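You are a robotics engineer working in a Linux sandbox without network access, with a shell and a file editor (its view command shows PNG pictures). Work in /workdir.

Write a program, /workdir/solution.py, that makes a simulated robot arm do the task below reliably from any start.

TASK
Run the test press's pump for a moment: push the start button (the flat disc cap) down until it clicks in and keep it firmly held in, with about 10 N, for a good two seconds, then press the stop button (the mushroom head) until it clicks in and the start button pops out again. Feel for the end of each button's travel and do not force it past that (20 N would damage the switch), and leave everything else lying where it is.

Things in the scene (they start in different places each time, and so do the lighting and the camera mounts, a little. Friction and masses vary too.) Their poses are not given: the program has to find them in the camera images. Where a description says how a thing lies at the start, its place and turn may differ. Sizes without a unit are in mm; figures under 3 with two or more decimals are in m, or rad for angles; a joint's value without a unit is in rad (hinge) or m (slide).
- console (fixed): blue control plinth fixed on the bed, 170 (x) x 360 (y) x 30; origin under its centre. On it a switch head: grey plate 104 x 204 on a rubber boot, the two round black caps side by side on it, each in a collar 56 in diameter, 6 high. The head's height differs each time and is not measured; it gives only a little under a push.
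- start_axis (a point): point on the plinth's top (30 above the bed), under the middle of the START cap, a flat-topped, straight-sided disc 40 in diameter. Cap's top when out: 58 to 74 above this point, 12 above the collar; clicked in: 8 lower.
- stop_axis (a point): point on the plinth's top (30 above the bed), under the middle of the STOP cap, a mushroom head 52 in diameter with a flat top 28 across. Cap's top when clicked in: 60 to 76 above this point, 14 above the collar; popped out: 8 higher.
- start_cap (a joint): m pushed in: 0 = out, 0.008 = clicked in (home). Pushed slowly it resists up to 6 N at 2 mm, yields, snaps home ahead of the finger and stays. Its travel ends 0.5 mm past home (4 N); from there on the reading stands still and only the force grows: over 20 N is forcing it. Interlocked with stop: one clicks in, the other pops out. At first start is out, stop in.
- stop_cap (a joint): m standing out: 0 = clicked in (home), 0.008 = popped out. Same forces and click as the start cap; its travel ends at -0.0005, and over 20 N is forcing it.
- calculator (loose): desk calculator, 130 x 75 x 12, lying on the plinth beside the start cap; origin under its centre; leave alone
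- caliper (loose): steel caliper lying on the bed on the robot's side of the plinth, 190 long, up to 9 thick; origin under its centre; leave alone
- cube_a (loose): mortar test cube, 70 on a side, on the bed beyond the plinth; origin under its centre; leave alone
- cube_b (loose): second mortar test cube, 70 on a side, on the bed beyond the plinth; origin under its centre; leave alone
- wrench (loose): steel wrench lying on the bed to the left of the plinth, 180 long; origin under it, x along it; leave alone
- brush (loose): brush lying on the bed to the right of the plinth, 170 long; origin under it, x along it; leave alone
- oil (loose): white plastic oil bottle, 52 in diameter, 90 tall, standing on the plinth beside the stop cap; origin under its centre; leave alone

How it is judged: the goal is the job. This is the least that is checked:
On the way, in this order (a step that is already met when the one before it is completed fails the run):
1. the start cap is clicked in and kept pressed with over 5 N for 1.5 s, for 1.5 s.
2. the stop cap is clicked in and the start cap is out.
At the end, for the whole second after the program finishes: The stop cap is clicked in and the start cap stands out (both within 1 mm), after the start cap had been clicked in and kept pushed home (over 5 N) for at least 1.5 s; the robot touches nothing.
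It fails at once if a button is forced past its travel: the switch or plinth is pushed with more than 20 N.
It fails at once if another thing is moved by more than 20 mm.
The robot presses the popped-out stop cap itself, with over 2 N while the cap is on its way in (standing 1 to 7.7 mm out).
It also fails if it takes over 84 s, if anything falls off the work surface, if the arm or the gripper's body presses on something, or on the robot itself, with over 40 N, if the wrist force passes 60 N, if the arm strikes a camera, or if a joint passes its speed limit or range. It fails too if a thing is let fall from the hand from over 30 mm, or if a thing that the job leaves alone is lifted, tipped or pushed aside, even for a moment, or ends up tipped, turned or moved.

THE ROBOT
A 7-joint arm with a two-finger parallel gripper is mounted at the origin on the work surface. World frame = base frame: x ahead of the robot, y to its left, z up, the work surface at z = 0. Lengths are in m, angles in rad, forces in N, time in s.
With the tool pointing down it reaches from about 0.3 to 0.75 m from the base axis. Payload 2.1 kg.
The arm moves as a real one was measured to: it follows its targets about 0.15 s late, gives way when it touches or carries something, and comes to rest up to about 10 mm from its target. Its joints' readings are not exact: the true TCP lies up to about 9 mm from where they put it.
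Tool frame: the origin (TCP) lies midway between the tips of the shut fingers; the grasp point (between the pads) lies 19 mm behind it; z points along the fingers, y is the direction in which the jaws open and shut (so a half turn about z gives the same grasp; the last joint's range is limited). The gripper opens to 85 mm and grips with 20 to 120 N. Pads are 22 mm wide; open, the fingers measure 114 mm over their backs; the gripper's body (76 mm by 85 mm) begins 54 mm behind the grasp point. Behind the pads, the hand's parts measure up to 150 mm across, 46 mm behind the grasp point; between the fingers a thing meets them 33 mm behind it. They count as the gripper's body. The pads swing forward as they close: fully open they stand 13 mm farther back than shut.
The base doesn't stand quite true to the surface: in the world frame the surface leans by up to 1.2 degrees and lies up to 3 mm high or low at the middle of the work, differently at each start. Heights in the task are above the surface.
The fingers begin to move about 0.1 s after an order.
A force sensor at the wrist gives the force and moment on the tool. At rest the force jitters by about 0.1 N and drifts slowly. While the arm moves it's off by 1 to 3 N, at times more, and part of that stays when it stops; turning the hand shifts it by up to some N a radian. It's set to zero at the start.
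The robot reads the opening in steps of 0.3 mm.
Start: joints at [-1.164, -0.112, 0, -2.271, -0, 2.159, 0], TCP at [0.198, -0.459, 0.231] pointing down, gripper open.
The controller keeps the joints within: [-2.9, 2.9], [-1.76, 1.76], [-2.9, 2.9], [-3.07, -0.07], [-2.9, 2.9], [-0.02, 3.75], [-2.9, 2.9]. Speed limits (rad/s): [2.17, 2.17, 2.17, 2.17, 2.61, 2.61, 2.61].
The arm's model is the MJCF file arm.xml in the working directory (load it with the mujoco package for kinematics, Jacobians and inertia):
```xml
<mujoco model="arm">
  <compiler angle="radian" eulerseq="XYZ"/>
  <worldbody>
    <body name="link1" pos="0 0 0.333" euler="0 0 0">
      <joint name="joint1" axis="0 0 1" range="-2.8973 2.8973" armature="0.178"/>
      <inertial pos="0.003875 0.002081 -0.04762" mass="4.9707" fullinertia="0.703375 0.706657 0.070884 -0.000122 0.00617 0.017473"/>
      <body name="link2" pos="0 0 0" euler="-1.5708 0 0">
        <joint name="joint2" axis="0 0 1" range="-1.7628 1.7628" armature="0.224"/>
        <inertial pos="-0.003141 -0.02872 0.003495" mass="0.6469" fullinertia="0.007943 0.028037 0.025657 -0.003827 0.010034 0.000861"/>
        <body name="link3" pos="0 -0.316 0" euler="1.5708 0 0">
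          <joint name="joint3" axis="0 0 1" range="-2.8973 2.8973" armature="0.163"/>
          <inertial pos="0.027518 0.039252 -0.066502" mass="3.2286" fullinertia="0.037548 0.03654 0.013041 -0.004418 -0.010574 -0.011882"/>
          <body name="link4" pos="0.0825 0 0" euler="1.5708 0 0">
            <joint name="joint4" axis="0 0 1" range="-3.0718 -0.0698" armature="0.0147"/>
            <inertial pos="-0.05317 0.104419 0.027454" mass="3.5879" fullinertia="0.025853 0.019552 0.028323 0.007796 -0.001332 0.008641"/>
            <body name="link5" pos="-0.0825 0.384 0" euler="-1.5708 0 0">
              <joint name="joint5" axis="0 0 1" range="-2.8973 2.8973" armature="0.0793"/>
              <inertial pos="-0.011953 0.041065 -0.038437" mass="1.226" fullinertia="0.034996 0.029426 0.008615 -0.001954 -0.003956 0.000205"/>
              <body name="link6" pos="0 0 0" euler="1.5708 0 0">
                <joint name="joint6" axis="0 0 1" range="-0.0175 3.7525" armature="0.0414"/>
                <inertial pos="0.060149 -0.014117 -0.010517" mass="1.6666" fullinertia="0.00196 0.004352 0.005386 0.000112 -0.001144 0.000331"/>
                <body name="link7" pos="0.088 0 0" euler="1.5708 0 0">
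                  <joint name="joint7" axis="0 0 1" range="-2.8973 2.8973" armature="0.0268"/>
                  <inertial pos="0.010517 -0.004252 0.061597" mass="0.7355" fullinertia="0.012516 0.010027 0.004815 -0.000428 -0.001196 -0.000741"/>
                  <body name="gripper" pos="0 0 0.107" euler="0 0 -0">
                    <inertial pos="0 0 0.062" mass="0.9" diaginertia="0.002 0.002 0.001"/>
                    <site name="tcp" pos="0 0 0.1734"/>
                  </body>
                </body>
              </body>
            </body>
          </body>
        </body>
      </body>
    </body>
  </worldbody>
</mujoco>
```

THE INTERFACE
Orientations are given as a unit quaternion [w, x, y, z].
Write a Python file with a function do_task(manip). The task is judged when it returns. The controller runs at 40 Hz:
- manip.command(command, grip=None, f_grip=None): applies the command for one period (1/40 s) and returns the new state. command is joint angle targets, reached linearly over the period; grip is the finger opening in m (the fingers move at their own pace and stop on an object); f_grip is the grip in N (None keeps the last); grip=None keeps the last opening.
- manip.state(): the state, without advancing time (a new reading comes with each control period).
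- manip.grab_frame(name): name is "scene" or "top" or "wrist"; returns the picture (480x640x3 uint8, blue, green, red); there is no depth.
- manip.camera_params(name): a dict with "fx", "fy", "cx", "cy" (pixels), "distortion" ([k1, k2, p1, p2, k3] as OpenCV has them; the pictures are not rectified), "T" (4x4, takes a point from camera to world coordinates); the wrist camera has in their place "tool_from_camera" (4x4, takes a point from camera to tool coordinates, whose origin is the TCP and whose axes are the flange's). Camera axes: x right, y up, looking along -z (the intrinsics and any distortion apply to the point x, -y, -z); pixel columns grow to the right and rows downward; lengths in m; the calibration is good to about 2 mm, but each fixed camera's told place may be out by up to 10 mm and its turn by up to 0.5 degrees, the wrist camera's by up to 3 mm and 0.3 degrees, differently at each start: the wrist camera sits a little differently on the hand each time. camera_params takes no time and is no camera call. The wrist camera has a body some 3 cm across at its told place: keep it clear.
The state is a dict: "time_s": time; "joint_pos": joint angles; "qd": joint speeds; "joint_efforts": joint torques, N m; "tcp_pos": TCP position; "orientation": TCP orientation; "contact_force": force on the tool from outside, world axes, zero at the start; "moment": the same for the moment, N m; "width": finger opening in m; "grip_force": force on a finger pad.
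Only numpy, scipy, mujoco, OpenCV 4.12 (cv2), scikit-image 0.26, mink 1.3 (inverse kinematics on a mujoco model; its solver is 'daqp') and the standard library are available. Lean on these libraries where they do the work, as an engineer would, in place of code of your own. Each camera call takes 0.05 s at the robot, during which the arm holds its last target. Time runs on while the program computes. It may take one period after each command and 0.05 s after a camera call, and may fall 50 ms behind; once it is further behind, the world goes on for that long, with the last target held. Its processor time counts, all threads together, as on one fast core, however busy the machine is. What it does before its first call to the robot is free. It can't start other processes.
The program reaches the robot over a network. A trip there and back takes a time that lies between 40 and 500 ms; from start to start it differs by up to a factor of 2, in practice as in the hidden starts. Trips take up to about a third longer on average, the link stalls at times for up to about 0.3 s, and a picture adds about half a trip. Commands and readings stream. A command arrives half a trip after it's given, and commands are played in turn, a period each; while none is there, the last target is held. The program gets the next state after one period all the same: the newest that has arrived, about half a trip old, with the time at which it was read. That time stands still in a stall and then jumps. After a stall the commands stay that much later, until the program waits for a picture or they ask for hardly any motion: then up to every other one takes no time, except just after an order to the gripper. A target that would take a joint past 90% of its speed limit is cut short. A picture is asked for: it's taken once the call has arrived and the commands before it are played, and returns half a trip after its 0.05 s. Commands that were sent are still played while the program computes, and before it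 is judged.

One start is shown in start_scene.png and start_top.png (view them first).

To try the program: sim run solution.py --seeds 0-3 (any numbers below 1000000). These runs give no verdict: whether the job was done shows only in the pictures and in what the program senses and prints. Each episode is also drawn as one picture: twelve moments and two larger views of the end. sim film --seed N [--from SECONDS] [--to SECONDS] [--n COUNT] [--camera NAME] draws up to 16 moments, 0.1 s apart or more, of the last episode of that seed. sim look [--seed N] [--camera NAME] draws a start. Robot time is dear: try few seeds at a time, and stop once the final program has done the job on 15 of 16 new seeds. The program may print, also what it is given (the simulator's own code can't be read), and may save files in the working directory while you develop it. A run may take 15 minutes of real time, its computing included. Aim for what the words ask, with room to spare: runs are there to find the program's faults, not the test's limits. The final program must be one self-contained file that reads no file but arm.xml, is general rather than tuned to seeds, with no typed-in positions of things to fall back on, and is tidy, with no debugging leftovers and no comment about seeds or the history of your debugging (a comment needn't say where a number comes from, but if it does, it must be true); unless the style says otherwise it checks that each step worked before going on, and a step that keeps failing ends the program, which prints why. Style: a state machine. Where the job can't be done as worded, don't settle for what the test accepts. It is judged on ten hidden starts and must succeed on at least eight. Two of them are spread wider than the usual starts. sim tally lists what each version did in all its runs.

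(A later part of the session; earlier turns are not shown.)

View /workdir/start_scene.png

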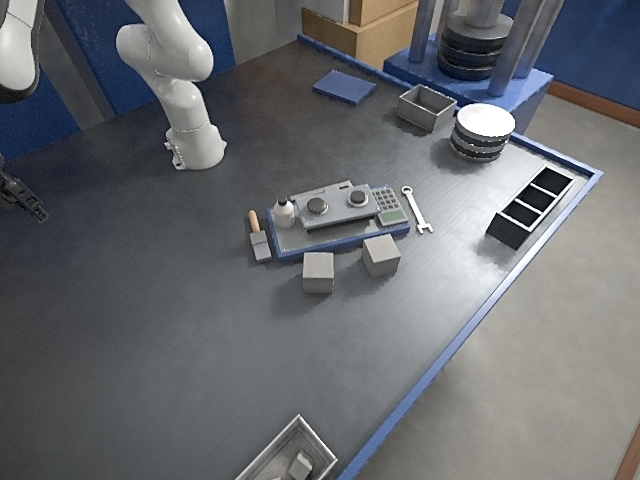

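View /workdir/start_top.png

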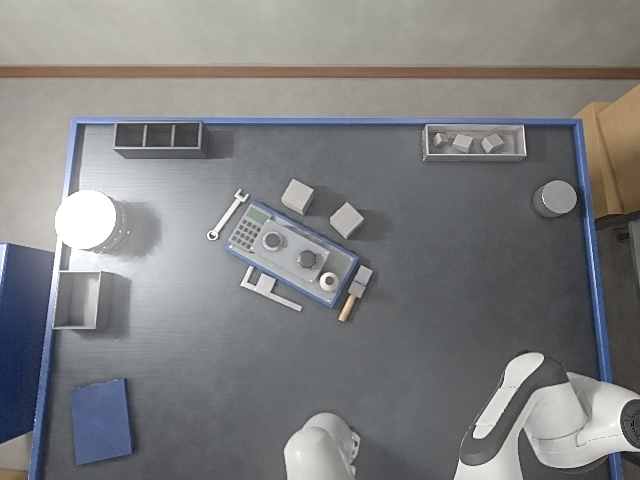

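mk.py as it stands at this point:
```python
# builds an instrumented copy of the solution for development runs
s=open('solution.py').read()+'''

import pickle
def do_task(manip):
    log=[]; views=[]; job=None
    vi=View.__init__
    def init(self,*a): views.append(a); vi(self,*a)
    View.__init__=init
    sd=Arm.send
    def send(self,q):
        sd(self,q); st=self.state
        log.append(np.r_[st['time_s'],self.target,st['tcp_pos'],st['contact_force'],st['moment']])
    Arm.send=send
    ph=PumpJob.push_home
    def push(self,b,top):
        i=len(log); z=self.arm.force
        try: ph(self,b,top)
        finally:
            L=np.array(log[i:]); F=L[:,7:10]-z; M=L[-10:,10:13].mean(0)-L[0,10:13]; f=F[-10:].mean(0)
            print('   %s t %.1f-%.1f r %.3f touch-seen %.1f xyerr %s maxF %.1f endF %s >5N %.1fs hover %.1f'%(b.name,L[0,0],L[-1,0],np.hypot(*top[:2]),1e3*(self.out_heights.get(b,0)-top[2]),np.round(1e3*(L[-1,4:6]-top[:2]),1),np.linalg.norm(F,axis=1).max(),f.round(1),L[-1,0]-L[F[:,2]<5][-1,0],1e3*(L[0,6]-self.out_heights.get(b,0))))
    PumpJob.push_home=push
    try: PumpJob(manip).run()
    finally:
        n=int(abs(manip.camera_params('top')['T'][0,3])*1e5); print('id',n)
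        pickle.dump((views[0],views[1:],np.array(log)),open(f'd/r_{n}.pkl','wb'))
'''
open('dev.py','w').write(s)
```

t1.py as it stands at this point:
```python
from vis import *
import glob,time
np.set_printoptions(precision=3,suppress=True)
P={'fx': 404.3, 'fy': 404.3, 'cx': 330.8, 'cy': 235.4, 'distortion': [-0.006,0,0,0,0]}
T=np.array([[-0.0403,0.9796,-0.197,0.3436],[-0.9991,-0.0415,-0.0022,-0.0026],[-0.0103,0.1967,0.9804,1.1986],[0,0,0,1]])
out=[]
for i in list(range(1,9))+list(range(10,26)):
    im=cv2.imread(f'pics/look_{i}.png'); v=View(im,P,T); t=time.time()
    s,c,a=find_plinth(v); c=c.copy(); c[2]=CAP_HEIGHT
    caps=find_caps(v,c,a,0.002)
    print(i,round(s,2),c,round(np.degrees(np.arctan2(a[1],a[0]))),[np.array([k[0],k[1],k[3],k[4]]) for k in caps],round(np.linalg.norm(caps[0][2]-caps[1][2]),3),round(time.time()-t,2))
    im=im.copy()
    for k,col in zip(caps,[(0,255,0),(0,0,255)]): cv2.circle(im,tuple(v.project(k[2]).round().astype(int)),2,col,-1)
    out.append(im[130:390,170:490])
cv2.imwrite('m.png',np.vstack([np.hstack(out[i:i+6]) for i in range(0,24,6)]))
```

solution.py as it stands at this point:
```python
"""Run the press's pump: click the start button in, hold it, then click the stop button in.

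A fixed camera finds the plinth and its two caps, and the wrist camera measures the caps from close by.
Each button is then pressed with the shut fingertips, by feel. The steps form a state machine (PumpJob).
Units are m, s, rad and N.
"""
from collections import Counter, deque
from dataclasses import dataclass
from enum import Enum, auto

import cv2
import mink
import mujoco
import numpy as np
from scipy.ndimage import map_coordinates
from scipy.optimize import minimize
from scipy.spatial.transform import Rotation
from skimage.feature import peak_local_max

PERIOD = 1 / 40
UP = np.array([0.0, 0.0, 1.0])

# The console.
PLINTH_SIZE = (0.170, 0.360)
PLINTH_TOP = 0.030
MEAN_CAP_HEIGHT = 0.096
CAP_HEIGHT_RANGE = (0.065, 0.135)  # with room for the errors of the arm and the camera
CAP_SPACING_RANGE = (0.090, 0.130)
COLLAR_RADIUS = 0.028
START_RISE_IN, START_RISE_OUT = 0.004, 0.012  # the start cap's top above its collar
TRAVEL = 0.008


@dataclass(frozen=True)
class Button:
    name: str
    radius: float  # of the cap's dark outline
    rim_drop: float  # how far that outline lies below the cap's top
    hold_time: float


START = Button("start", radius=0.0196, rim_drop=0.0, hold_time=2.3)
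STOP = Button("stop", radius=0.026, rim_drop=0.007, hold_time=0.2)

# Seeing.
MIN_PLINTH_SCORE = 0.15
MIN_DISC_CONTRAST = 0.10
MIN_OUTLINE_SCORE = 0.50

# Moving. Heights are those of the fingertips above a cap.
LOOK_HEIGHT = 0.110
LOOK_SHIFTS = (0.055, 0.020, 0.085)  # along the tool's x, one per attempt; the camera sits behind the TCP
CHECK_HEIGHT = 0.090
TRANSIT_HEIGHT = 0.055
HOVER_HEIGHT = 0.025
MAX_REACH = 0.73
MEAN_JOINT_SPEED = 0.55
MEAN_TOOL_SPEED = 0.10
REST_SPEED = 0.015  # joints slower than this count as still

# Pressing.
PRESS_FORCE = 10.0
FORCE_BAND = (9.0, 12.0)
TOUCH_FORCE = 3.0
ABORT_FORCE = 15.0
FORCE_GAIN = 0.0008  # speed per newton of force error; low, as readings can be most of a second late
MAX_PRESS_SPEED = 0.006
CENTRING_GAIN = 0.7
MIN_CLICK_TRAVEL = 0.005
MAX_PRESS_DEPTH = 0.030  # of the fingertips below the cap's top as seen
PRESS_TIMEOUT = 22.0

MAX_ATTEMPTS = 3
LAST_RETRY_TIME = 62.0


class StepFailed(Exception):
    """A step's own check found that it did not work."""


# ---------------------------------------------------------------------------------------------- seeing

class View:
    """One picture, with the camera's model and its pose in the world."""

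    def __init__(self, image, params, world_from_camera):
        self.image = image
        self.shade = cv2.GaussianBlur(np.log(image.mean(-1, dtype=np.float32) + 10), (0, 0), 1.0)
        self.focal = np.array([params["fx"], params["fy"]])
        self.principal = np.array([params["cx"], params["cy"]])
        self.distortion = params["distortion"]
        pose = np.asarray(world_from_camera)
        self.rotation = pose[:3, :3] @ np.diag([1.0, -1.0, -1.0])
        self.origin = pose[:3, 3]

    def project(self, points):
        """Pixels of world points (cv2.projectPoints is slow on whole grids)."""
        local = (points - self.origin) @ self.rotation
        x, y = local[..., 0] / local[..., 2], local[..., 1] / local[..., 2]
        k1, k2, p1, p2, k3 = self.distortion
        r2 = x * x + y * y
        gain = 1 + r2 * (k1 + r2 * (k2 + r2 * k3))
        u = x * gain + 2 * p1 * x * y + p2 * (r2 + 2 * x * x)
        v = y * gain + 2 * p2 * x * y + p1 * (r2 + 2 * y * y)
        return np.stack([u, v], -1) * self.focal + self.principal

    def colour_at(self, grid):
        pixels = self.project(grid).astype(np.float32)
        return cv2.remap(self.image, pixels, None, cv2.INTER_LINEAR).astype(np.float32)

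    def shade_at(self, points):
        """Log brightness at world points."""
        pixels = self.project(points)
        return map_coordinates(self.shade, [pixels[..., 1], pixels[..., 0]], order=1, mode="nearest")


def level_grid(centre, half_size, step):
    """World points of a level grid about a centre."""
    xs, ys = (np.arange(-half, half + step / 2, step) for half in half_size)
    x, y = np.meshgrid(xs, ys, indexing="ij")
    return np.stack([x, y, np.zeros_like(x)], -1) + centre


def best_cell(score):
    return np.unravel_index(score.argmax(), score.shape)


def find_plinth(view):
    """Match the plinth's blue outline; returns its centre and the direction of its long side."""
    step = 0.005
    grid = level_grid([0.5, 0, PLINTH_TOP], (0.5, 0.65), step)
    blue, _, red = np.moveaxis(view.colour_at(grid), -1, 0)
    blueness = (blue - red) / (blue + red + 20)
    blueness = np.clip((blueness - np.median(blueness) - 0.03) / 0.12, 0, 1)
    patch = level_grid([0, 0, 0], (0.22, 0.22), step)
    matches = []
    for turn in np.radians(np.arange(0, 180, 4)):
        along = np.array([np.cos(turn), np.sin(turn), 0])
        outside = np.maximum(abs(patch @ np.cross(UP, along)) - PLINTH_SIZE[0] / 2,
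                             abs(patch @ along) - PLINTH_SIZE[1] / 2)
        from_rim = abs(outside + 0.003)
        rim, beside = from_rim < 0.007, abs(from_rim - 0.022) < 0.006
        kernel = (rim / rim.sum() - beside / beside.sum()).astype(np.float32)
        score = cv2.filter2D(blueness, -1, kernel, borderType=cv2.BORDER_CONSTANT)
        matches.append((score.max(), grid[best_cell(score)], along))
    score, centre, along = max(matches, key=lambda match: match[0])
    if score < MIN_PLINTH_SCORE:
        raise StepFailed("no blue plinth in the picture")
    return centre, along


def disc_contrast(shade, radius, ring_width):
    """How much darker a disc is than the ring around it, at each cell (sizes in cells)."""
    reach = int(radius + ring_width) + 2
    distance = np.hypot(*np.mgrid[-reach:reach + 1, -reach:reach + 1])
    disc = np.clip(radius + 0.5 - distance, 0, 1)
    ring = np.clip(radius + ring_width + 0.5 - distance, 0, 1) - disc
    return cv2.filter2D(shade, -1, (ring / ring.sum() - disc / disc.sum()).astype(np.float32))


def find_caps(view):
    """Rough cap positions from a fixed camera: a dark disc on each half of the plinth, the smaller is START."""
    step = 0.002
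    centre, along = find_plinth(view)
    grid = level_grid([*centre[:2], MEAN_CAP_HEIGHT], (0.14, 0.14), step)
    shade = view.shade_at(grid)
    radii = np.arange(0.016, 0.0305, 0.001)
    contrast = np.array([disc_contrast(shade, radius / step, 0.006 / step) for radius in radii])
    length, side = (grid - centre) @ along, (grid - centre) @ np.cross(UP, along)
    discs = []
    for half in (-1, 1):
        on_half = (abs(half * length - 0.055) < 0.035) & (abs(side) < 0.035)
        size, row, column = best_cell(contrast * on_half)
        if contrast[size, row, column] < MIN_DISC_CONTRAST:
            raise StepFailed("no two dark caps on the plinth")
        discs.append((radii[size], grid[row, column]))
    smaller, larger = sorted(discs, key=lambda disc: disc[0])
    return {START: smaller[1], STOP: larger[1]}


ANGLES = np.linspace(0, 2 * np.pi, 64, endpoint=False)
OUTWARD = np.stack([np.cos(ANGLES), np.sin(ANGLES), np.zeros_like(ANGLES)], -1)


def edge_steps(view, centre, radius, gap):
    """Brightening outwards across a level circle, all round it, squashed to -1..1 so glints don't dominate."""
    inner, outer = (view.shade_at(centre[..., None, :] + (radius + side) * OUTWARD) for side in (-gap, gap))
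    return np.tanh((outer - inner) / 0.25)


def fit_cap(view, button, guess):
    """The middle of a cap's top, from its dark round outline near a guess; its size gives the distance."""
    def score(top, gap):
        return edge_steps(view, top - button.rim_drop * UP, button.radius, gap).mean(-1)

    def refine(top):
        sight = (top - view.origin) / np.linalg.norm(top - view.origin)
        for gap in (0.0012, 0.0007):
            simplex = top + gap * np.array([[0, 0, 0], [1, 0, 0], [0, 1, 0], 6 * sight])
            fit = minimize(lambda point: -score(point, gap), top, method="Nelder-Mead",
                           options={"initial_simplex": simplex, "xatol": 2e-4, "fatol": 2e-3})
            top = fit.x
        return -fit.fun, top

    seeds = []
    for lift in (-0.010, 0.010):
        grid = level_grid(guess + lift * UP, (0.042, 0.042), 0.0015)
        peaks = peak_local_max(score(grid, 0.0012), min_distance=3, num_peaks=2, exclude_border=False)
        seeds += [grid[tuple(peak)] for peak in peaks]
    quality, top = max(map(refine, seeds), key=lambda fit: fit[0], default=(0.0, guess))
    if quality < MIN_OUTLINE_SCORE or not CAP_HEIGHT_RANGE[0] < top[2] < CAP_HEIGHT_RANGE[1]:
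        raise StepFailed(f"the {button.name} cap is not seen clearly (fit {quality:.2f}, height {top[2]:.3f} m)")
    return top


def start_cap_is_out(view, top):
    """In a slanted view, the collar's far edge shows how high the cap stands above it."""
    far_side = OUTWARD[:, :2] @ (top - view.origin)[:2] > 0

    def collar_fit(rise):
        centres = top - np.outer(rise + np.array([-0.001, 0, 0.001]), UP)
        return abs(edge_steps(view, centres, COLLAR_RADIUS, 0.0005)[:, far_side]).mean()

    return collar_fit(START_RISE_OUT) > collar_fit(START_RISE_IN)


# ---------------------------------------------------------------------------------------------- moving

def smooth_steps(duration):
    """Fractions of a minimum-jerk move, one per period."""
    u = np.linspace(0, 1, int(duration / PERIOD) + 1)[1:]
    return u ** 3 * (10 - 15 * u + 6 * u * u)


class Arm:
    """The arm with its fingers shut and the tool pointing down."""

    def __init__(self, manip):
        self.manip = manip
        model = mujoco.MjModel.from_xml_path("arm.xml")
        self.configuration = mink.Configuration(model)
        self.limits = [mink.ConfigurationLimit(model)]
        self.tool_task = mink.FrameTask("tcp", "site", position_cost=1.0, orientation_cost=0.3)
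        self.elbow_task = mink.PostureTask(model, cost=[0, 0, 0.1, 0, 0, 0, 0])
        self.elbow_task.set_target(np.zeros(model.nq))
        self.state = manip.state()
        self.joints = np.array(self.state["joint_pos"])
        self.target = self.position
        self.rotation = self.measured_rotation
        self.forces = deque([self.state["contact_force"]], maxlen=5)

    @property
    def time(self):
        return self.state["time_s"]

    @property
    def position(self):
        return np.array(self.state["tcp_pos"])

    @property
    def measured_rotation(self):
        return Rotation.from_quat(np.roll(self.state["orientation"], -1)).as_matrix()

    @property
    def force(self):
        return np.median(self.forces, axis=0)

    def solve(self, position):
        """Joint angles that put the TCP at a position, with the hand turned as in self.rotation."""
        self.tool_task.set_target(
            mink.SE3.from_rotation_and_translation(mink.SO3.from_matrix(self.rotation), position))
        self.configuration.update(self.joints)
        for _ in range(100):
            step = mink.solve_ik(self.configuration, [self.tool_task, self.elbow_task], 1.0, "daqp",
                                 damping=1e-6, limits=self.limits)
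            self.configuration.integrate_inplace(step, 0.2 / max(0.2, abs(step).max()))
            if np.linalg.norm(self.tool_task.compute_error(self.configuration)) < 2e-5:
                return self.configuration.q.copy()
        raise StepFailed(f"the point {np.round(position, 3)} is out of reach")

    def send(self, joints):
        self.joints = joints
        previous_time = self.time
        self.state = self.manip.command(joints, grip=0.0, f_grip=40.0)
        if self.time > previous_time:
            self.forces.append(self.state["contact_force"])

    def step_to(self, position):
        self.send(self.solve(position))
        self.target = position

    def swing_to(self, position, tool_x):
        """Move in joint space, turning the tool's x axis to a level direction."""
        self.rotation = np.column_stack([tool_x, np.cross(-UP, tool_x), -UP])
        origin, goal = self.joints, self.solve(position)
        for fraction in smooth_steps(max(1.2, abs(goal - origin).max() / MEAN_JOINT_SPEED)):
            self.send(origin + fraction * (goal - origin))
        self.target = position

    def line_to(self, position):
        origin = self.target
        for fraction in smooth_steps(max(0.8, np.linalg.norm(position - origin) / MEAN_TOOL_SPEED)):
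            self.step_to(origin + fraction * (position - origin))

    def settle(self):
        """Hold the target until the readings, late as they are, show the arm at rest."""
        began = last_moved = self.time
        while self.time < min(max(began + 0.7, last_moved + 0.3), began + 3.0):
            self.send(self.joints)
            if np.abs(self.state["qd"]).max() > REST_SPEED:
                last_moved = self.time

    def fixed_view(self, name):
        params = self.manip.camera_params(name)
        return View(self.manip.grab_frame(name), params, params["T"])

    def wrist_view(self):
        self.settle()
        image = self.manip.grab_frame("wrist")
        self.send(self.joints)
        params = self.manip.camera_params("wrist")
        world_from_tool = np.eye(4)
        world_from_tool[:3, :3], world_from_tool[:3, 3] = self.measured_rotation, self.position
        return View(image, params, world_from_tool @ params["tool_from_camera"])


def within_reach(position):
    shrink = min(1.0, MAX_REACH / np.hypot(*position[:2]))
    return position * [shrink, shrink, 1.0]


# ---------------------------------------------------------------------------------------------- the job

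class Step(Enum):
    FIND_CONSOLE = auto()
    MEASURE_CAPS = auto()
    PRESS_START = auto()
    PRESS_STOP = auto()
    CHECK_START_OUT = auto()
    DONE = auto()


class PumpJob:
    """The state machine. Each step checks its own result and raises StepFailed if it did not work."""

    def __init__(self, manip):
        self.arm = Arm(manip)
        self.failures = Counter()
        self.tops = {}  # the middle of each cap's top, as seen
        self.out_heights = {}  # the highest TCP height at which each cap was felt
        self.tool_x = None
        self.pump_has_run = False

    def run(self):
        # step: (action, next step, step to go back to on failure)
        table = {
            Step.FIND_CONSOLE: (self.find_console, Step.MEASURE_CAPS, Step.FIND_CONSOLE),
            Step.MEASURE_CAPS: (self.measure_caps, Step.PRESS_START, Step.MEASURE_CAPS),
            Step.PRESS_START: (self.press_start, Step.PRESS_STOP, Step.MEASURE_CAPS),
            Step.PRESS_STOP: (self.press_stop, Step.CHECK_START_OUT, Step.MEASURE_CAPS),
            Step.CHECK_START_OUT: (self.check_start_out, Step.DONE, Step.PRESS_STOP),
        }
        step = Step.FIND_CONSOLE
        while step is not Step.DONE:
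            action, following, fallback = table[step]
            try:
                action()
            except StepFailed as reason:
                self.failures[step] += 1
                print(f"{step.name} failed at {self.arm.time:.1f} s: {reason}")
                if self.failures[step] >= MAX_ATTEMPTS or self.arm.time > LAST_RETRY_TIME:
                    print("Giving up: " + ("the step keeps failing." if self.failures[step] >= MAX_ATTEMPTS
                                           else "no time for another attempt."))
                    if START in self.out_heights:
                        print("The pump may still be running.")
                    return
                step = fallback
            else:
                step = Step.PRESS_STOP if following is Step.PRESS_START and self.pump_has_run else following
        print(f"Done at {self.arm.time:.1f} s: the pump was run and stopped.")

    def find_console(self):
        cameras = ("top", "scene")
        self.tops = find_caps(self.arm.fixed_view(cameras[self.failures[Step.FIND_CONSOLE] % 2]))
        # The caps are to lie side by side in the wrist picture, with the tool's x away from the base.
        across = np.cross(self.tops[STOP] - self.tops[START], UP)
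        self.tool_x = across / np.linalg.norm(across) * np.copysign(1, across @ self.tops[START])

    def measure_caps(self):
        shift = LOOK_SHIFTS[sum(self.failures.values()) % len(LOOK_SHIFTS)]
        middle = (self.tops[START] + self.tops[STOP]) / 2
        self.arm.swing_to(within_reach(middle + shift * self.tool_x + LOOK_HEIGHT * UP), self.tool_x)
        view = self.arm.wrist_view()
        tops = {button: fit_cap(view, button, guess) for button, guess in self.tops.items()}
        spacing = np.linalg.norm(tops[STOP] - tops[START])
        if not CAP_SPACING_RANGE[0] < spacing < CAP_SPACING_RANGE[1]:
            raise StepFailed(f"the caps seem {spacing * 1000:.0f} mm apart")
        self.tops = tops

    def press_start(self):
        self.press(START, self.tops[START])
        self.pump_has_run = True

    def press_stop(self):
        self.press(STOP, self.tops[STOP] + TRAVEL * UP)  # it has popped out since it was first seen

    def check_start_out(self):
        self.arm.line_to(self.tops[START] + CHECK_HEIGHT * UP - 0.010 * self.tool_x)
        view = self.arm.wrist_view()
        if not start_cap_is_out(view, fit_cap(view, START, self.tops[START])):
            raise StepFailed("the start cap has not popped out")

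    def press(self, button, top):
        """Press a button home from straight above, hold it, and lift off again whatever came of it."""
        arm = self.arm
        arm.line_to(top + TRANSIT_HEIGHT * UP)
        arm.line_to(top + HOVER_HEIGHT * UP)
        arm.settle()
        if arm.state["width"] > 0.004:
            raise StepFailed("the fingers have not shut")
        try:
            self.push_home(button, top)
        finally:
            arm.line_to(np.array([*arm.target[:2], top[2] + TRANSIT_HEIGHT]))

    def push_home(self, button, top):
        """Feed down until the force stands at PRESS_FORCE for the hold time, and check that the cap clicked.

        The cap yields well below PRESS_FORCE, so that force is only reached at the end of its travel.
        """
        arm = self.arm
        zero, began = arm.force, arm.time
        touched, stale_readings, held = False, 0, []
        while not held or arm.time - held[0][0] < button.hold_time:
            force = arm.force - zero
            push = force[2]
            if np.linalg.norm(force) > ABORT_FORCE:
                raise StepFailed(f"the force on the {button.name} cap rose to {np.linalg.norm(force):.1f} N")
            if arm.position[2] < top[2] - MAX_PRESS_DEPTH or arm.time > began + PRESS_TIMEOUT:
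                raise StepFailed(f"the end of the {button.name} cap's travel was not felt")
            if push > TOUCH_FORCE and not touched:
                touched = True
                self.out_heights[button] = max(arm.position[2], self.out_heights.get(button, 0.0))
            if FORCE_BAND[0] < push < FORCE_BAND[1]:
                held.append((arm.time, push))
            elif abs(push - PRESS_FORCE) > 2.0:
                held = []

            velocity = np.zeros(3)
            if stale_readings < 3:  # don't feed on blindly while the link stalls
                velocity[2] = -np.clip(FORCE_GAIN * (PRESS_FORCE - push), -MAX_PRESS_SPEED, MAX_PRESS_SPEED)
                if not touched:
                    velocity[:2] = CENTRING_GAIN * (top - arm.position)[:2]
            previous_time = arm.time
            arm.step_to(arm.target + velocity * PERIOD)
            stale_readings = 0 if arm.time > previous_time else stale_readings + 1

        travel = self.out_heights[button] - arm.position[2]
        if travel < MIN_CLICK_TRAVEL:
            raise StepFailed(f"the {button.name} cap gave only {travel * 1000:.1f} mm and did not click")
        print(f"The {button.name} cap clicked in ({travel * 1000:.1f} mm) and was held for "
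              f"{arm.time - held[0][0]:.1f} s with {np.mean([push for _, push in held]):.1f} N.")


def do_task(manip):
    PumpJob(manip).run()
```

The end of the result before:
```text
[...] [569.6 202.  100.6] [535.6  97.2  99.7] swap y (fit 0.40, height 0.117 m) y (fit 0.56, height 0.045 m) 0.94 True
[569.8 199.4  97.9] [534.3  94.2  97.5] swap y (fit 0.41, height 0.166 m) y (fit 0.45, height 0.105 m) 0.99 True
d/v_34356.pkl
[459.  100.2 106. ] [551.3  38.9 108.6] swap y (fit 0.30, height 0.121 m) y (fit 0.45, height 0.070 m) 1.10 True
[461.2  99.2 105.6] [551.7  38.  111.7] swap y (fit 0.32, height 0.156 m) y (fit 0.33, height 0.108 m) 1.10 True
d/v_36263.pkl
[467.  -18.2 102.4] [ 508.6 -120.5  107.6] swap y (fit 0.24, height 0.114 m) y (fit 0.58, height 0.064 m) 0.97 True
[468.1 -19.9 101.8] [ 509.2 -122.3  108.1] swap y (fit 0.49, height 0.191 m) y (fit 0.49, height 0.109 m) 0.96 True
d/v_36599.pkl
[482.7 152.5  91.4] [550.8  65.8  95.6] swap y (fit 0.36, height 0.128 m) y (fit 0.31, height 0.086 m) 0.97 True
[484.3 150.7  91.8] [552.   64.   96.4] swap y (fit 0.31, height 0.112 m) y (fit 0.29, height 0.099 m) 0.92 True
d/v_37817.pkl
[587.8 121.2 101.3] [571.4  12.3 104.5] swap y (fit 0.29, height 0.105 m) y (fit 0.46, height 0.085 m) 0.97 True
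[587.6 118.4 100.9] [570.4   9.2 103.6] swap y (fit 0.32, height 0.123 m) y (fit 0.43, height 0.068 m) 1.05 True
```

```bash
cd /workdir; python mk.py; sim run dev.py --seeds 1,11,25,40
```

```text
seed 1: ran (37.35 s, 0.31 s of it while the program computed)
  peaks (forces smoothed over 0.04 s; joint_speed as a share of its limit): {'wrist_N': 10.85, 'joint_speed': 0.48}
  printed:
    The start cap clicked in (8.9 mm) and was held for 2.3 s with 9.8 N.
       start t 7.0-18.4 r 0.471 touch-seen 0.5 xyerr [0.6 0.1] maxF 10.9 endF [-3.8  1.1 10. ] >5N 4.8s hover 24.6
    The stop cap clicked in (9.1 mm) and was held for 0.2 s with 9.1 N.
       stop t 21.8-32.4 r 0.553 touch-seen -4.0 xyerr [ 0.9 -0. ] maxF 9.7 endF [-2.6 -1.   9.2] >5N 3.0s hover 29.1
    Done at 35.8 s: the pump was run and stopped.
    id 34356
seed 11: ran (65.64 s, 0.64 s of it while the program computed)
  peaks (forces smoothed over 0.04 s; joint_speed as a share of its limit): {'wrist_N': 10.57, 'joint_speed': 0.46}
  printed:
    The start cap clicked in (9.2 mm) and was held for 2.3 s with 9.4 N.
       start t 6.3-18.2 r 0.683 touch-seen 2.7 xyerr [0.2 0. ] maxF 10.2 endF [-2.4  0.8  9.7] >5N 5.5s hover 21.7
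    The stop cap clicked in (9.1 mm) and was held for 0.2 s with 9.0 N.
       stop t 21.8-31.4 r 0.585 touch-seen 2.7 xyerr [ 0.  -0.2] maxF 9.7 endF [-3.   0.6  9.1] >5N 3.2s hover 22.1
    CHECK_START_OUT failed at 34.5 s: the start cap has not popped out
    The stop cap clicked in (9.2 mm) and was held for 0.2 s with 9.1 N.
       stop t 37.4-46.3 r 0.585 touch-seen 2.7 xyerr [0.3 0.1] maxF 9.6 endF [-2.5  0.1  9.2] >5N 2.3s hover 22.1
    CHECK_START_OUT failed at 49.5 s: the start cap has not popped out
    The stop cap clicked in (9.2 mm) and was held for 0.2 s with 9.1 N.
       stop t 52.3-60.8 r 0.585 touch-seen 2.7 xyerr [0.4 0.1] maxF 9.5 endF [-2.3  0.5  9.1] >5N 1.6s hover 22.1
    Done at 64.1 s: the pump was run and stopped.
    id 32123
seed 25: ran (34.72 s, 0.37 s of it while the program computed)
  peaks (forces smoothed over 0.04 s; joint_speed as a share of its limit): {'wrist_N': 10.63, 'joint_speed': 0.48}
  printed:
    The start cap clicked in (9.0 mm) and was held for 2.3 s with 9.6 N.
       start t 5.5-16.9 r 0.471 touch-seen 0.9 xyerr [ 0.7 -0.1] maxF 10.6 endF [-3.1  1.6  9.8] >5N 4.6s hover 24.2
    The stop cap clicked in (9.3 mm) and was held for 0.2 s with 9.1 N.
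       stop t 20.3-30.2 r 0.484 touch-seen -1.8 xyerr [ 0.1 -0.6] maxF 9.5 endF [-2.3  0.7  9.1] >5N 2.7s hover 26.8
    Done at 33.2 s: the pump was run and stopped.
    id 35057
seed 40: ran (36.68 s, 0.42 s of it while the program computed)
  peaks (forces smoothed over 0.04 s; joint_speed as a share of its limit): {'wrist_N': 10.82, 'joint_speed': 0.48}
  printed:
    The start cap clicked in (8.9 mm) and was held for 2.3 s with 9.6 N.
       start t 6.8-18.2 r 0.537 touch-seen 3.5 xyerr [-0.1  0.2] maxF 10.7 endF [-3.3 -1.   9.9] >5N 5.3s hover 21.6
    The stop cap clicked in (9.3 mm) and was held for 0.2 s with 9.0 N.
       stop t 21.7-31.9 r 0.587 touch-seen 1.0 xyerr [0.7 0.1] maxF 9.6 endF [-1.9 -2.1  9.1] >5N 3.4s hover 24.1
    Done at 35.2 s: the pump was run and stopped.
    id 35857
seed 1 drawn, picture: /workdir/pics/film_14_1.png
seed 11 drawn, picture: /workdir/pics/film_14_11.png
seed 25 drawn, picture: /workdir/pics/film_14_25.png
seed 40 drawn, picture: /workdir/pics/film_14_40.png
4 run
```

```bash
cd /workdir; cat > t4.py <<'E'
from solution import *
import glob,pickle
np.set_printoptions(precision=1,suppress=True,linewidth=220)
out=[]
for f in sorted(glob.glob('d/r_*.pkl')):
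    top,views,log=pickle.load(open(f,'rb')); caps=find_caps(View(*top)); V=[View(*v) for v in views]
    c=fit_cap(V[0],START,caps[START])
    for v in V[1:]:
        t=fit_cap(v,START,c); far=OUTWARD[:,:2]@(t-v.origin)[:2]>0
        r=abs(edge_steps(v,t-np.outer(np.arange(19)*1e-3,UP),COLLAR_RADIUS,.0005)[:,far]).mean(-1)
        print(f,(t-c)*1e3,start_cap_is_out(v,t),(r*100).astype(int))
        p=v.project(t); im=cv2.resize(cv2.getRectSubPix(v.image,(160,160),tuple(p)),(480,480),interpolation=cv2.INTER_CUBIC)
        for pts,col in((t+START.radius*OUTWARD,(0,0,255)),(t-.012*UP+COLLAR_RADIUS*OUTWARD,(0,255,0)),(t-.004*UP+COLLAR_RADIUS*OUTWARD,(255,0,0))):
            for q in (v.project(pts)[::2]-p)*3+239.5: cv2.circle(im,tuple(np.round(q).astype(int)),1,col,-1)
        out.append(im)
out+=[out[0]*0]*(-len(out)%3)
cv2.imwrite('m.png',np.vstack([np.hstack(out[i:i+3]) for i in range(0,len(out),3)]))
E
python t4.py
```

View /workdir/m.png

```text
d/r_32123.pkl [ 2.9 -2.  -1.3] False [17 20 27 33 35 33 36 35 30 26 24 25 33 40 41 36 32 32 34]
d/r_32123.pkl [ 2.8 -2.  -1.2] False [17 20 27 33 36 33 37 35 31 27 25 26 32 40 41 35 32 33 34]
d/r_32123.pkl [2.6 0.8 4. ] True [16 21 28 31 32 34 35 32 29 25 21 27 35 41 40 38 38 42 46]
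d/r_34356.pkl [-2.   2.4  1. ] True [14 14 12 10  8 10 11 11 12 14 18 29 41 47 44 34 32 34 39]
d/r_35057.pkl [2.9 2.1 0.7] True [15 14 14 14 14 15 16 18 18 15 18 28 37 45 49 42 31 29 37]
d/r_35857.pkl [-0.6  3.2  1.1] True [20 21 24 23 25 28 28 27 28 23 20 22 28 37 43 42 34 32 38]
```

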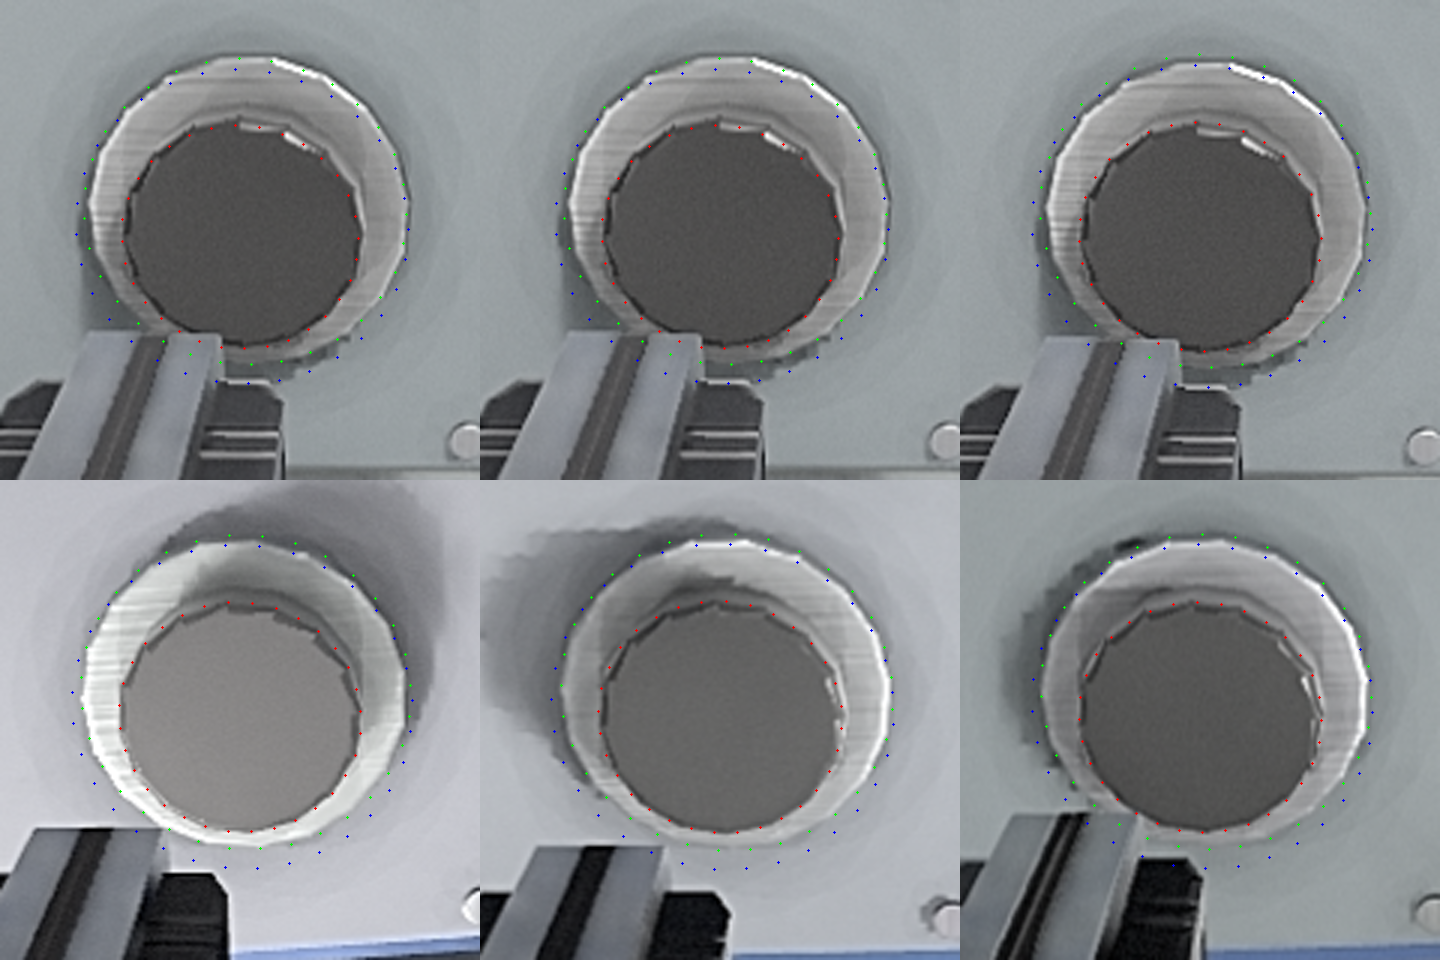

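```bash
cd /workdir; cat > t4.py <<'E'
from solution import *
import glob,pickle
np.set_printoptions(precision=1,suppress=True,linewidth=220)
for R in (0.0275,):
  for f in sorted(glob.glob('d/*.pkl')):
    top,views,log=pickle.load(open(f,'rb')); caps=find_caps(View(*top)); V=[View(*v) for v in views]
    c=fit_cap(V[0],START,caps[START])
    for v in (V[1:] if 'r_' in f else V if 'full' in f else V[:1]):
        t=fit_cap(v,START,c)
        r=-edge_steps(v,t-np.outer(np.arange(19)*1e-3,UP),R,.0005).mean(-1)
        print(f,r.argmax(),(r*100).astype(int))
E
python t4.py
```

```text
d/full2.pkl 11 [-6 -4 -3  0  2  6 11 16 22 30 38 43 43 37 29 20 12  5 -1]
d/full2.pkl 11 [ -4  -4  -3  -1   1   6  13  24  34  43  50  52  41  21   3  -5 -11 -16 -19]
d/full2.pkl 11 [ -5  -3  -1   0   2   7  16  26  29  31  34  37  34  24  11   1  -4 -10 -12]
d/full2.pkl 11 [-3 -4 -6 -2  5 11 20 29 36 40 43 43 34 20  9  1 -1 -2 -4]
d/full2.pkl 4 [ 14  14  19  27  29  25  17   9   4   1   0  -3  -5  -6  -7 -10 -14 -18 -20]
d/full2.pkl 4 [ 24  21  20  29  30  18   5  -6 -11 -12 -19 -27 -27 -20 -17 -15 -14 -14 -13]
d/full2.pkl 11 [ -4  -3  -2  -1   1   6  13  24  35  44  51  51  37  15   0  -8 -12 -15 -17]
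d/r_32123.pkl 14 [-7 -6 -4 -4 -7 -8 -6 -1  3 11 21 30 39 45 46 42 35 25 14]
d/r_32123.pkl 14 [-7 -6 -5 -4 -7 -8 -6 -1  3 11 20 30 38 45 45 41 34 25 14]
d/r_32123.pkl 11 [ -5  -5  -8 -11 -14 -11  -2   3   8  14  20  23  19  10   1  -6 -12 -17 -19]
d/r_34356.pkl 11 [ 8  9 11 14 18 24 28 33 38 45 54 59 59 50 36 23 12  3 -2]
d/r_35057.pkl 12 [  1   3   4   8  12  20  27  35  43  50  56  60  62  56  43  26   9  -4 -14]
d/r_35857.pkl 12 [ 0  3  6 11 18 25 33 41 47 52 56 61 63 60 50 35 18  2 -7]
d/v_32123.pkl 11 [ -4  -3  -2  -1   0   4  10  18  29  44  57  63  58  45  29  13   1  -6 -11]
d/v_33113.pkl 12 [ 2  6 11 18 24 30 34 38 42 46 51 55 56 52 42 30 17  4 -6]
d/v_33620.pkl 11 [  6   9  12  16  21  25  29  33  38  46  55  59  58  48  33  19   6  -4 -11]
d/v_34356.pkl 12 [14 17 20 24 27 31 34 38 43 48 53 56 57 53 46 37 29 23 17]
d/v_36263.pkl 12 [ 5  7 11 15 19 25 30 34 39 46 57 66 70 67 57 43 27 14  1]
d/v_36599.pkl 12 [ 7  9 12 14 18 24 31 40 51 64 76 82 82 77 65 49 33 20  7]
d/v_37817.pkl 12 [-3 -3 -2 -1  0  4 10 18 28 38 49 58 63 62 55 42 26 11  0]
```

```bash
cd /workdir; python - <<'E'
s=open('solution.py').read()
a=s.index('def start_cap_is_out'); b=s.index('# ------',a)
s=s[:a]+'''def fit_caps(view, guesses):
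    """Both caps' tops. If the outlines don't fit, the guesses are also tried the other way round."""
    try:
        return {button: fit_cap(view, button, guess) for button, guess in guesses.items()}
    except StepFailed:
        return {START: fit_cap(view, START, guesses[STOP]), STOP: fit_cap(view, STOP, guesses[START])}


def start_cap_rise(view, top):
    """How high the start cap stands above its collar, from where a slanted view shows the collar's bright rim."""
    rises = np.arange(0, 0.0185, 0.001)
    steps = edge_steps(view, top - np.outer(rises, UP), COLLAR_RIM_RADIUS, 0.0005)
    return rises[steps.mean(-1).argmin()]


'''+s[b:]
s=s.replace("COLLAR_RADIUS = 0.028","COLLAR_RIM_RADIUS = 0.0275")
s=s.replace('''        view = self.arm.wrist_view()
        tops = {button: fit_cap(view, button, guess) for button, guess in self.tops.items()}
''','''        tops = fit_caps(self.arm.wrist_view(), self.tops)
''')
s=s.replace(''' + CHECK_HEIGHT * UP - 0.010 * self.tool_x)''',''' + CHECK_HEIGHT * UP)''')
s=s.replace('''        if not start_cap_is_out(view, fit_cap(view, START, self.tops[START])):
            raise StepFailed("the start cap has not popped out")
''','''        rise = start_cap_rise(view, fit_cap(view, START, self.tops[START]))
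        if rise < (START_RISE_IN + START_RISE_OUT) / 2:
            raise StepFailed(f"the start cap has not popped out ({rise * 1000:.0f} mm above its collar)")
        print(f"The start cap is out again, {rise * 1000:.0f} mm above its collar.")
''')
s=s.replace("CHECK_HEIGHT = 0.090","CHECK_HEIGHT = 0.095")
s=s.replace('''cap clicked in ({travel * 1000:.1f} mm) and was held for "''','''cap is in ({travel * 1000:.1f} mm down) and was held for "''')
s=s.replace("seeds = []","candidates = []").replace("seeds += ","candidates += ").replace("refine, seeds","refine, candidates")
open('solution.py','w').write(s)
E
for s in 1 2 3 6 11 15; do sim look --seed $s --camera scene; done
cat > t5.py <<'E'
from solution import *
import glob,pickle,time
np.set_printoptions(precision=3,suppress=True,linewidth=220)
P={'fx': 404.3, 'fy': 404.3, 'cx': 330.8, 'cy': 235.4, 'distortion': [-0.006,0,0,0,0]}
T=np.array([[-0.0403,0.9796,-0.197,0.3436],[-0.9991,-0.0415,-0.0022,-0.0026],[-0.0103,0.1967,0.9804,1.1986],[0,0,0,1]])
rng=np.random.default_rng(0); worst=0
for i in list(range(1,9))+list(range(10,26)):
    im=cv2.imread(f'pics/look_{i}.png'); c0=find_caps(View(im,P,T))
    assert c0[START][1]>c0[STOP][1]
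    for g in ([.5,.5,.5],[1.5,1.5,1.5],[.8,1,1.15],[1.15,1,.85]):
        c=find_caps(View(np.clip(im*g+rng.normal(0,4,im.shape),0,255).astype(np.uint8),P,T))
        e=max(np.linalg.norm(c[b]-c0[b]) for b in c); worst=max(worst,e)
        if e>.008: print(i,g,e)
print('worst',worst)
S={'fx':361.48,'fy':361.48,'cx':319.5,'cy':238.1,'distortion':[0.024,0,0,0,0]}
TS=np.array([[0.7435,-0.5233,0.4164,0.946],[0.6687,0.5866,-0.4569,-0.4098],[-0.0052,0.6181,0.7861,0.7583],[0,0,0,1]])
out=[]
for i in range(26,32):
    im=cv2.imread(f'pics/look_{i}.png'); v=View(im,S,TS)
    try:
        c=find_caps(v); print(list(c.values()))
        for b,col in((START,(0,255,0)),(STOP,(0,0,255))): cv2.circle(im,tuple(v.project(c[b]).round().astype(int)),3,col,-1)
    except StepFailed as e: print(e)
    out.append(im[100:350,150:550])
cv2.imwrite('m.png',np.vstack([np.hstack(out[:3]),np.hstack(out[3:])]))
class M:
    def state(s): return dict(joint_pos=[-1.164,-.112,0,-2.271,0,2.159,0],tcp_pos=[.2,-.46,.23],orientation=[0,.835,-.55,0],contact_force=np.zeros(3),time_s=0)
for r in (.3,.5,.73,.77):
  for az in (-.7,0,.7):
    for d in (-1.57,0,1.57):
        a=Arm(M()); x=np.array([np.cos(az+d),np.sin(az+d),0]); a.rotation=np.column_stack([x,np.cross(-UP,x),-UP])
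        try:
            a.joints=a.solve(within_reach(np.array([r*np.cos(az),r*np.sin(az),.21])))
            for z in (.2,.15,.06): q=a.solve(np.array([r*np.cos(az),r*np.sin(az),z]))
            if az==.7 and d<0: print(r,q)
        except StepFailed as e: print(r,az,d,e)
v=View(im,S,TS); g=level_grid([.5,0,0],(.5,.65),.005)
t=time.time(); v.project(g); t1=time.time(); cv2.projectPoints(g.reshape(-1,3),np.zeros(3),np.ones(3),np.eye(3),np.zeros(5)); print(t1-t,time.time()-t1)
E
python t5.py
```

View /workdir/m.png

```text
picture: /workdir/pics/look_26.png
picture: /workdir/pics/look_27.png
picture: /workdir/pics/look_28.png
picture: /workdir/pics/look_29.png
picture: /workdir/pics/look_30.png
picture: /workdir/pics/look_31.png
worst 0.0028284271247461927
[array([0.459, 0.106, 0.096]), array([0.543, 0.038, 0.096])]
[array([0.536, 0.019, 0.096]), array([ 0.474, -0.071,  0.096])]
[array([ 0.532, -0.045,  0.096]), array([ 0.554, -0.155,  0.096])]
no two dark caps on the plinth
[array([ 0.695, -0.061,  0.096]), array([ 0.589, -0.091,  0.096])]
[array([0.519, 0.072, 0.096]), array([ 0.457, -0.014,  0.096])]
0.3 [ 0.7   -0.309  0.    -3.038 -0.     2.729  1.57 ]
0.3 0.7 1.57 the point [0.229 0.193 0.21 ] is out of reach
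0.5 [ 0.7    0.198  0.    -2.401 -0.     2.599  1.57 ]
0.5 0.7 1.57 the point [0.382 0.322 0.21 ] is out of reach
0.73 [ 0.7    0.787  0.    -1.407 -0.     2.194  1.57 ]
0.73 0.7 1.57 the point [0.558 0.47  0.21 ] is out of reach
0.77 [ 0.7    0.949  0.    -1.117 -0.     2.066  1.57 ]
0.77 0.7 1.57 the point [0.558 0.47  0.21 ] is out of reach
0.004926204681396484 0.055052757263183594
```

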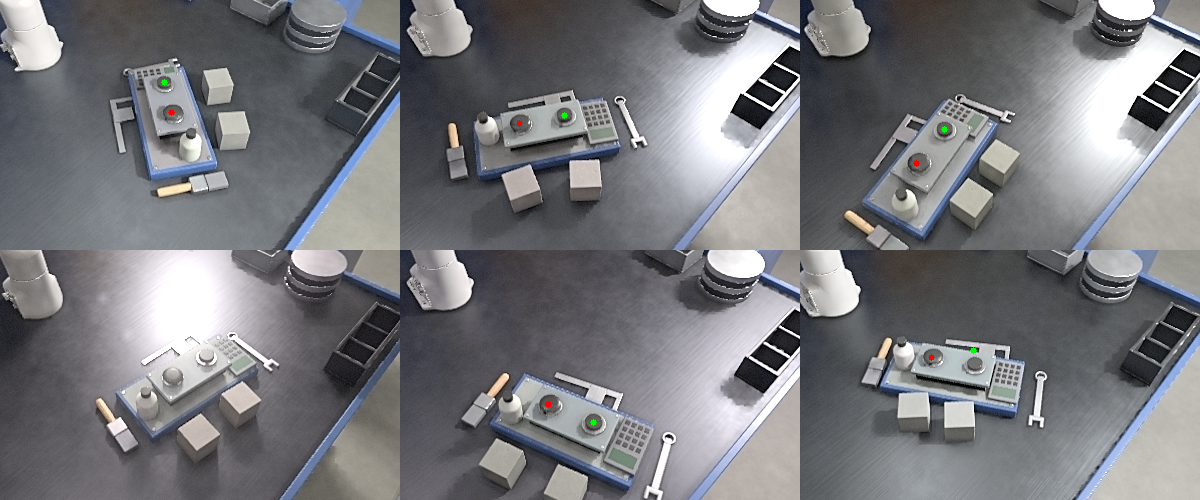

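```bash
cd /workdir; python - <<'E'
s=open('solution.py').read()
def R(a,b):
    global s
    assert a in s,a
    s=s.replace(a,b)
R("MIN_DISC_CONTRAST = 0.10","MIN_DISC_CONTRAST = 0.18")
R("(abs(half * length - 0.055) < 0.035) & (abs(side) < 0.035)","(abs(half * length - 0.055) < 0.025) & (abs(side) < 0.022)")
R("LOOK_SHIFTS = (0.055, 0.020, 0.085)  # along the tool's x, one per attempt; the camera sits behind the TCP",
"# Shifts along the tool's x and y: the first puts the camera over the caps, the others get out of a glare.\nLOOK_SHIFTS = ((0.055, 0.015), (0.015, 0.080), (0.015, -0.030))")
R("""        shift = LOOK_SHIFTS[sum(self.failures.values()) % len(LOOK_SHIFTS)]
""","""        ahead, aside = LOOK_SHIFTS[self.failures.total() % len(LOOK_SHIFTS)]
        shift = ahead * self.tool_x + aside * np.cross(-UP, self.tool_x)
""".replace("self.failures.total()","sum(self.failures.values())"))
R("middle + shift * self.tool_x + LOOK","middle + shift + LOOK")
R("def solve(self, position):","def solve(self, position, near):")
R("self.configuration.update(self.joints)","self.configuration.update(near)")
R("self.send(self.solve(position))","self.send(self.solve(position, self.joints))")
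R("        origin, goal = self.joints, self.solve(position)\n","""        origin = self.joints
        facing = np.r_[np.arctan2(position[1], position[0]), origin[1:]]
        goal = self.solve(position, facing)
""")
open('solution.py','w').write(s)
E
time (for s in $(seq 100 179); do p=$(sim look --seed $s --camera top | awk '{print $2}'); cp $p d/top_$s.png; done)
cat > t6.py <<'E'
from solution import *
import solution,glob
P={'fx': 404.3, 'fy': 404.3, 'cx': 330.8, 'cy': 235.4, 'distortion': [-0.006,0,0,0,0]}
T=np.array([[-0.0403,0.9796,-0.197,0.3436],[-0.9991,-0.0415,-0.0022,-0.0026],[-0.0103,0.1967,0.9804,1.1986],[0,0,0,1]])
solution.MIN_DISC_CONTRAST=0; rows=[]
for f in sorted(glob.glob('d/top_*')):
    im=cv2.imread(f); v=View(im,P,T); c=find_caps(v); k=[]
    for b in c:
        sh=v.shade_at(level_grid(c[b],(.05,.05),.002)); k.append(max(disc_contrast(sh,r,3)[25,25] for r in np.arange(8,15.1,.5)))
    d=c[START]-c[STOP]; p=v.project((c[START]+c[STOP])/2)
    for b,col in((START,(0,255,0)),(STOP,(0,0,255))): cv2.circle(im,tuple(v.project(c[b]).round().astype(int)),1,col,-1)
    rows.append((round(float(min(k)),2),f[6:9],round(np.linalg.norm(d),3),round(np.degrees(np.arctan2(d[1],d[0]))),[round(float(np.hypot(*c[b][:2])),2) for b in c],cv2.getRectSubPix(im,(190,150),tuple(p))))
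rows.sort(key=lambda r:r[0])
for r in rows[:8]: print(r[:5])
print('spacing',min(r[2] for r in rows),max(r[2] for r in rows),'turn',min(r[3] for r in rows),max(r[3] for r in rows))
print('near',sorted((min(r[4]),r[1]) for r in rows)[:3],'far',sorted((max(r[4]),r[1]) for r in rows)[-3:])
cv2.imwrite('m.png',np.vstack([np.hstack([r[5] for r in rows[i:i+10]]) for i in range(0,80,10)]))
E
python t6.py
```

View /workdir/m.png

```text
(0.25, '116', np.float64(0.114), 90, [0.54, 0.59])
(0.27, '165', np.float64(0.114), 121, [0.52, 0.57])
(0.27, '173', np.float64(0.117), 57, [0.55, 0.47])
(0.28, '134', np.float64(0.114), 85, [0.7, 0.69])
(0.29, '100', np.float64(0.112), 90, [0.52, 0.5])
(0.29, '121', np.float64(0.11), 68, [0.69, 0.64])
(0.29, '139', np.float64(0.111), 67, [0.62, 0.57])
(0.29, '142', np.float64(0.116), 144, [0.58, 0.66])
spacing 0.108 0.119 turn 26 150
near [(0.42, '145'), (0.43, '124'), (0.43, '127')] far [(0.7, '134'), (0.7, '150'), (0.7, '170')]

real	7m56.882s
user	0m6.068s
sys	0m2.713s
```

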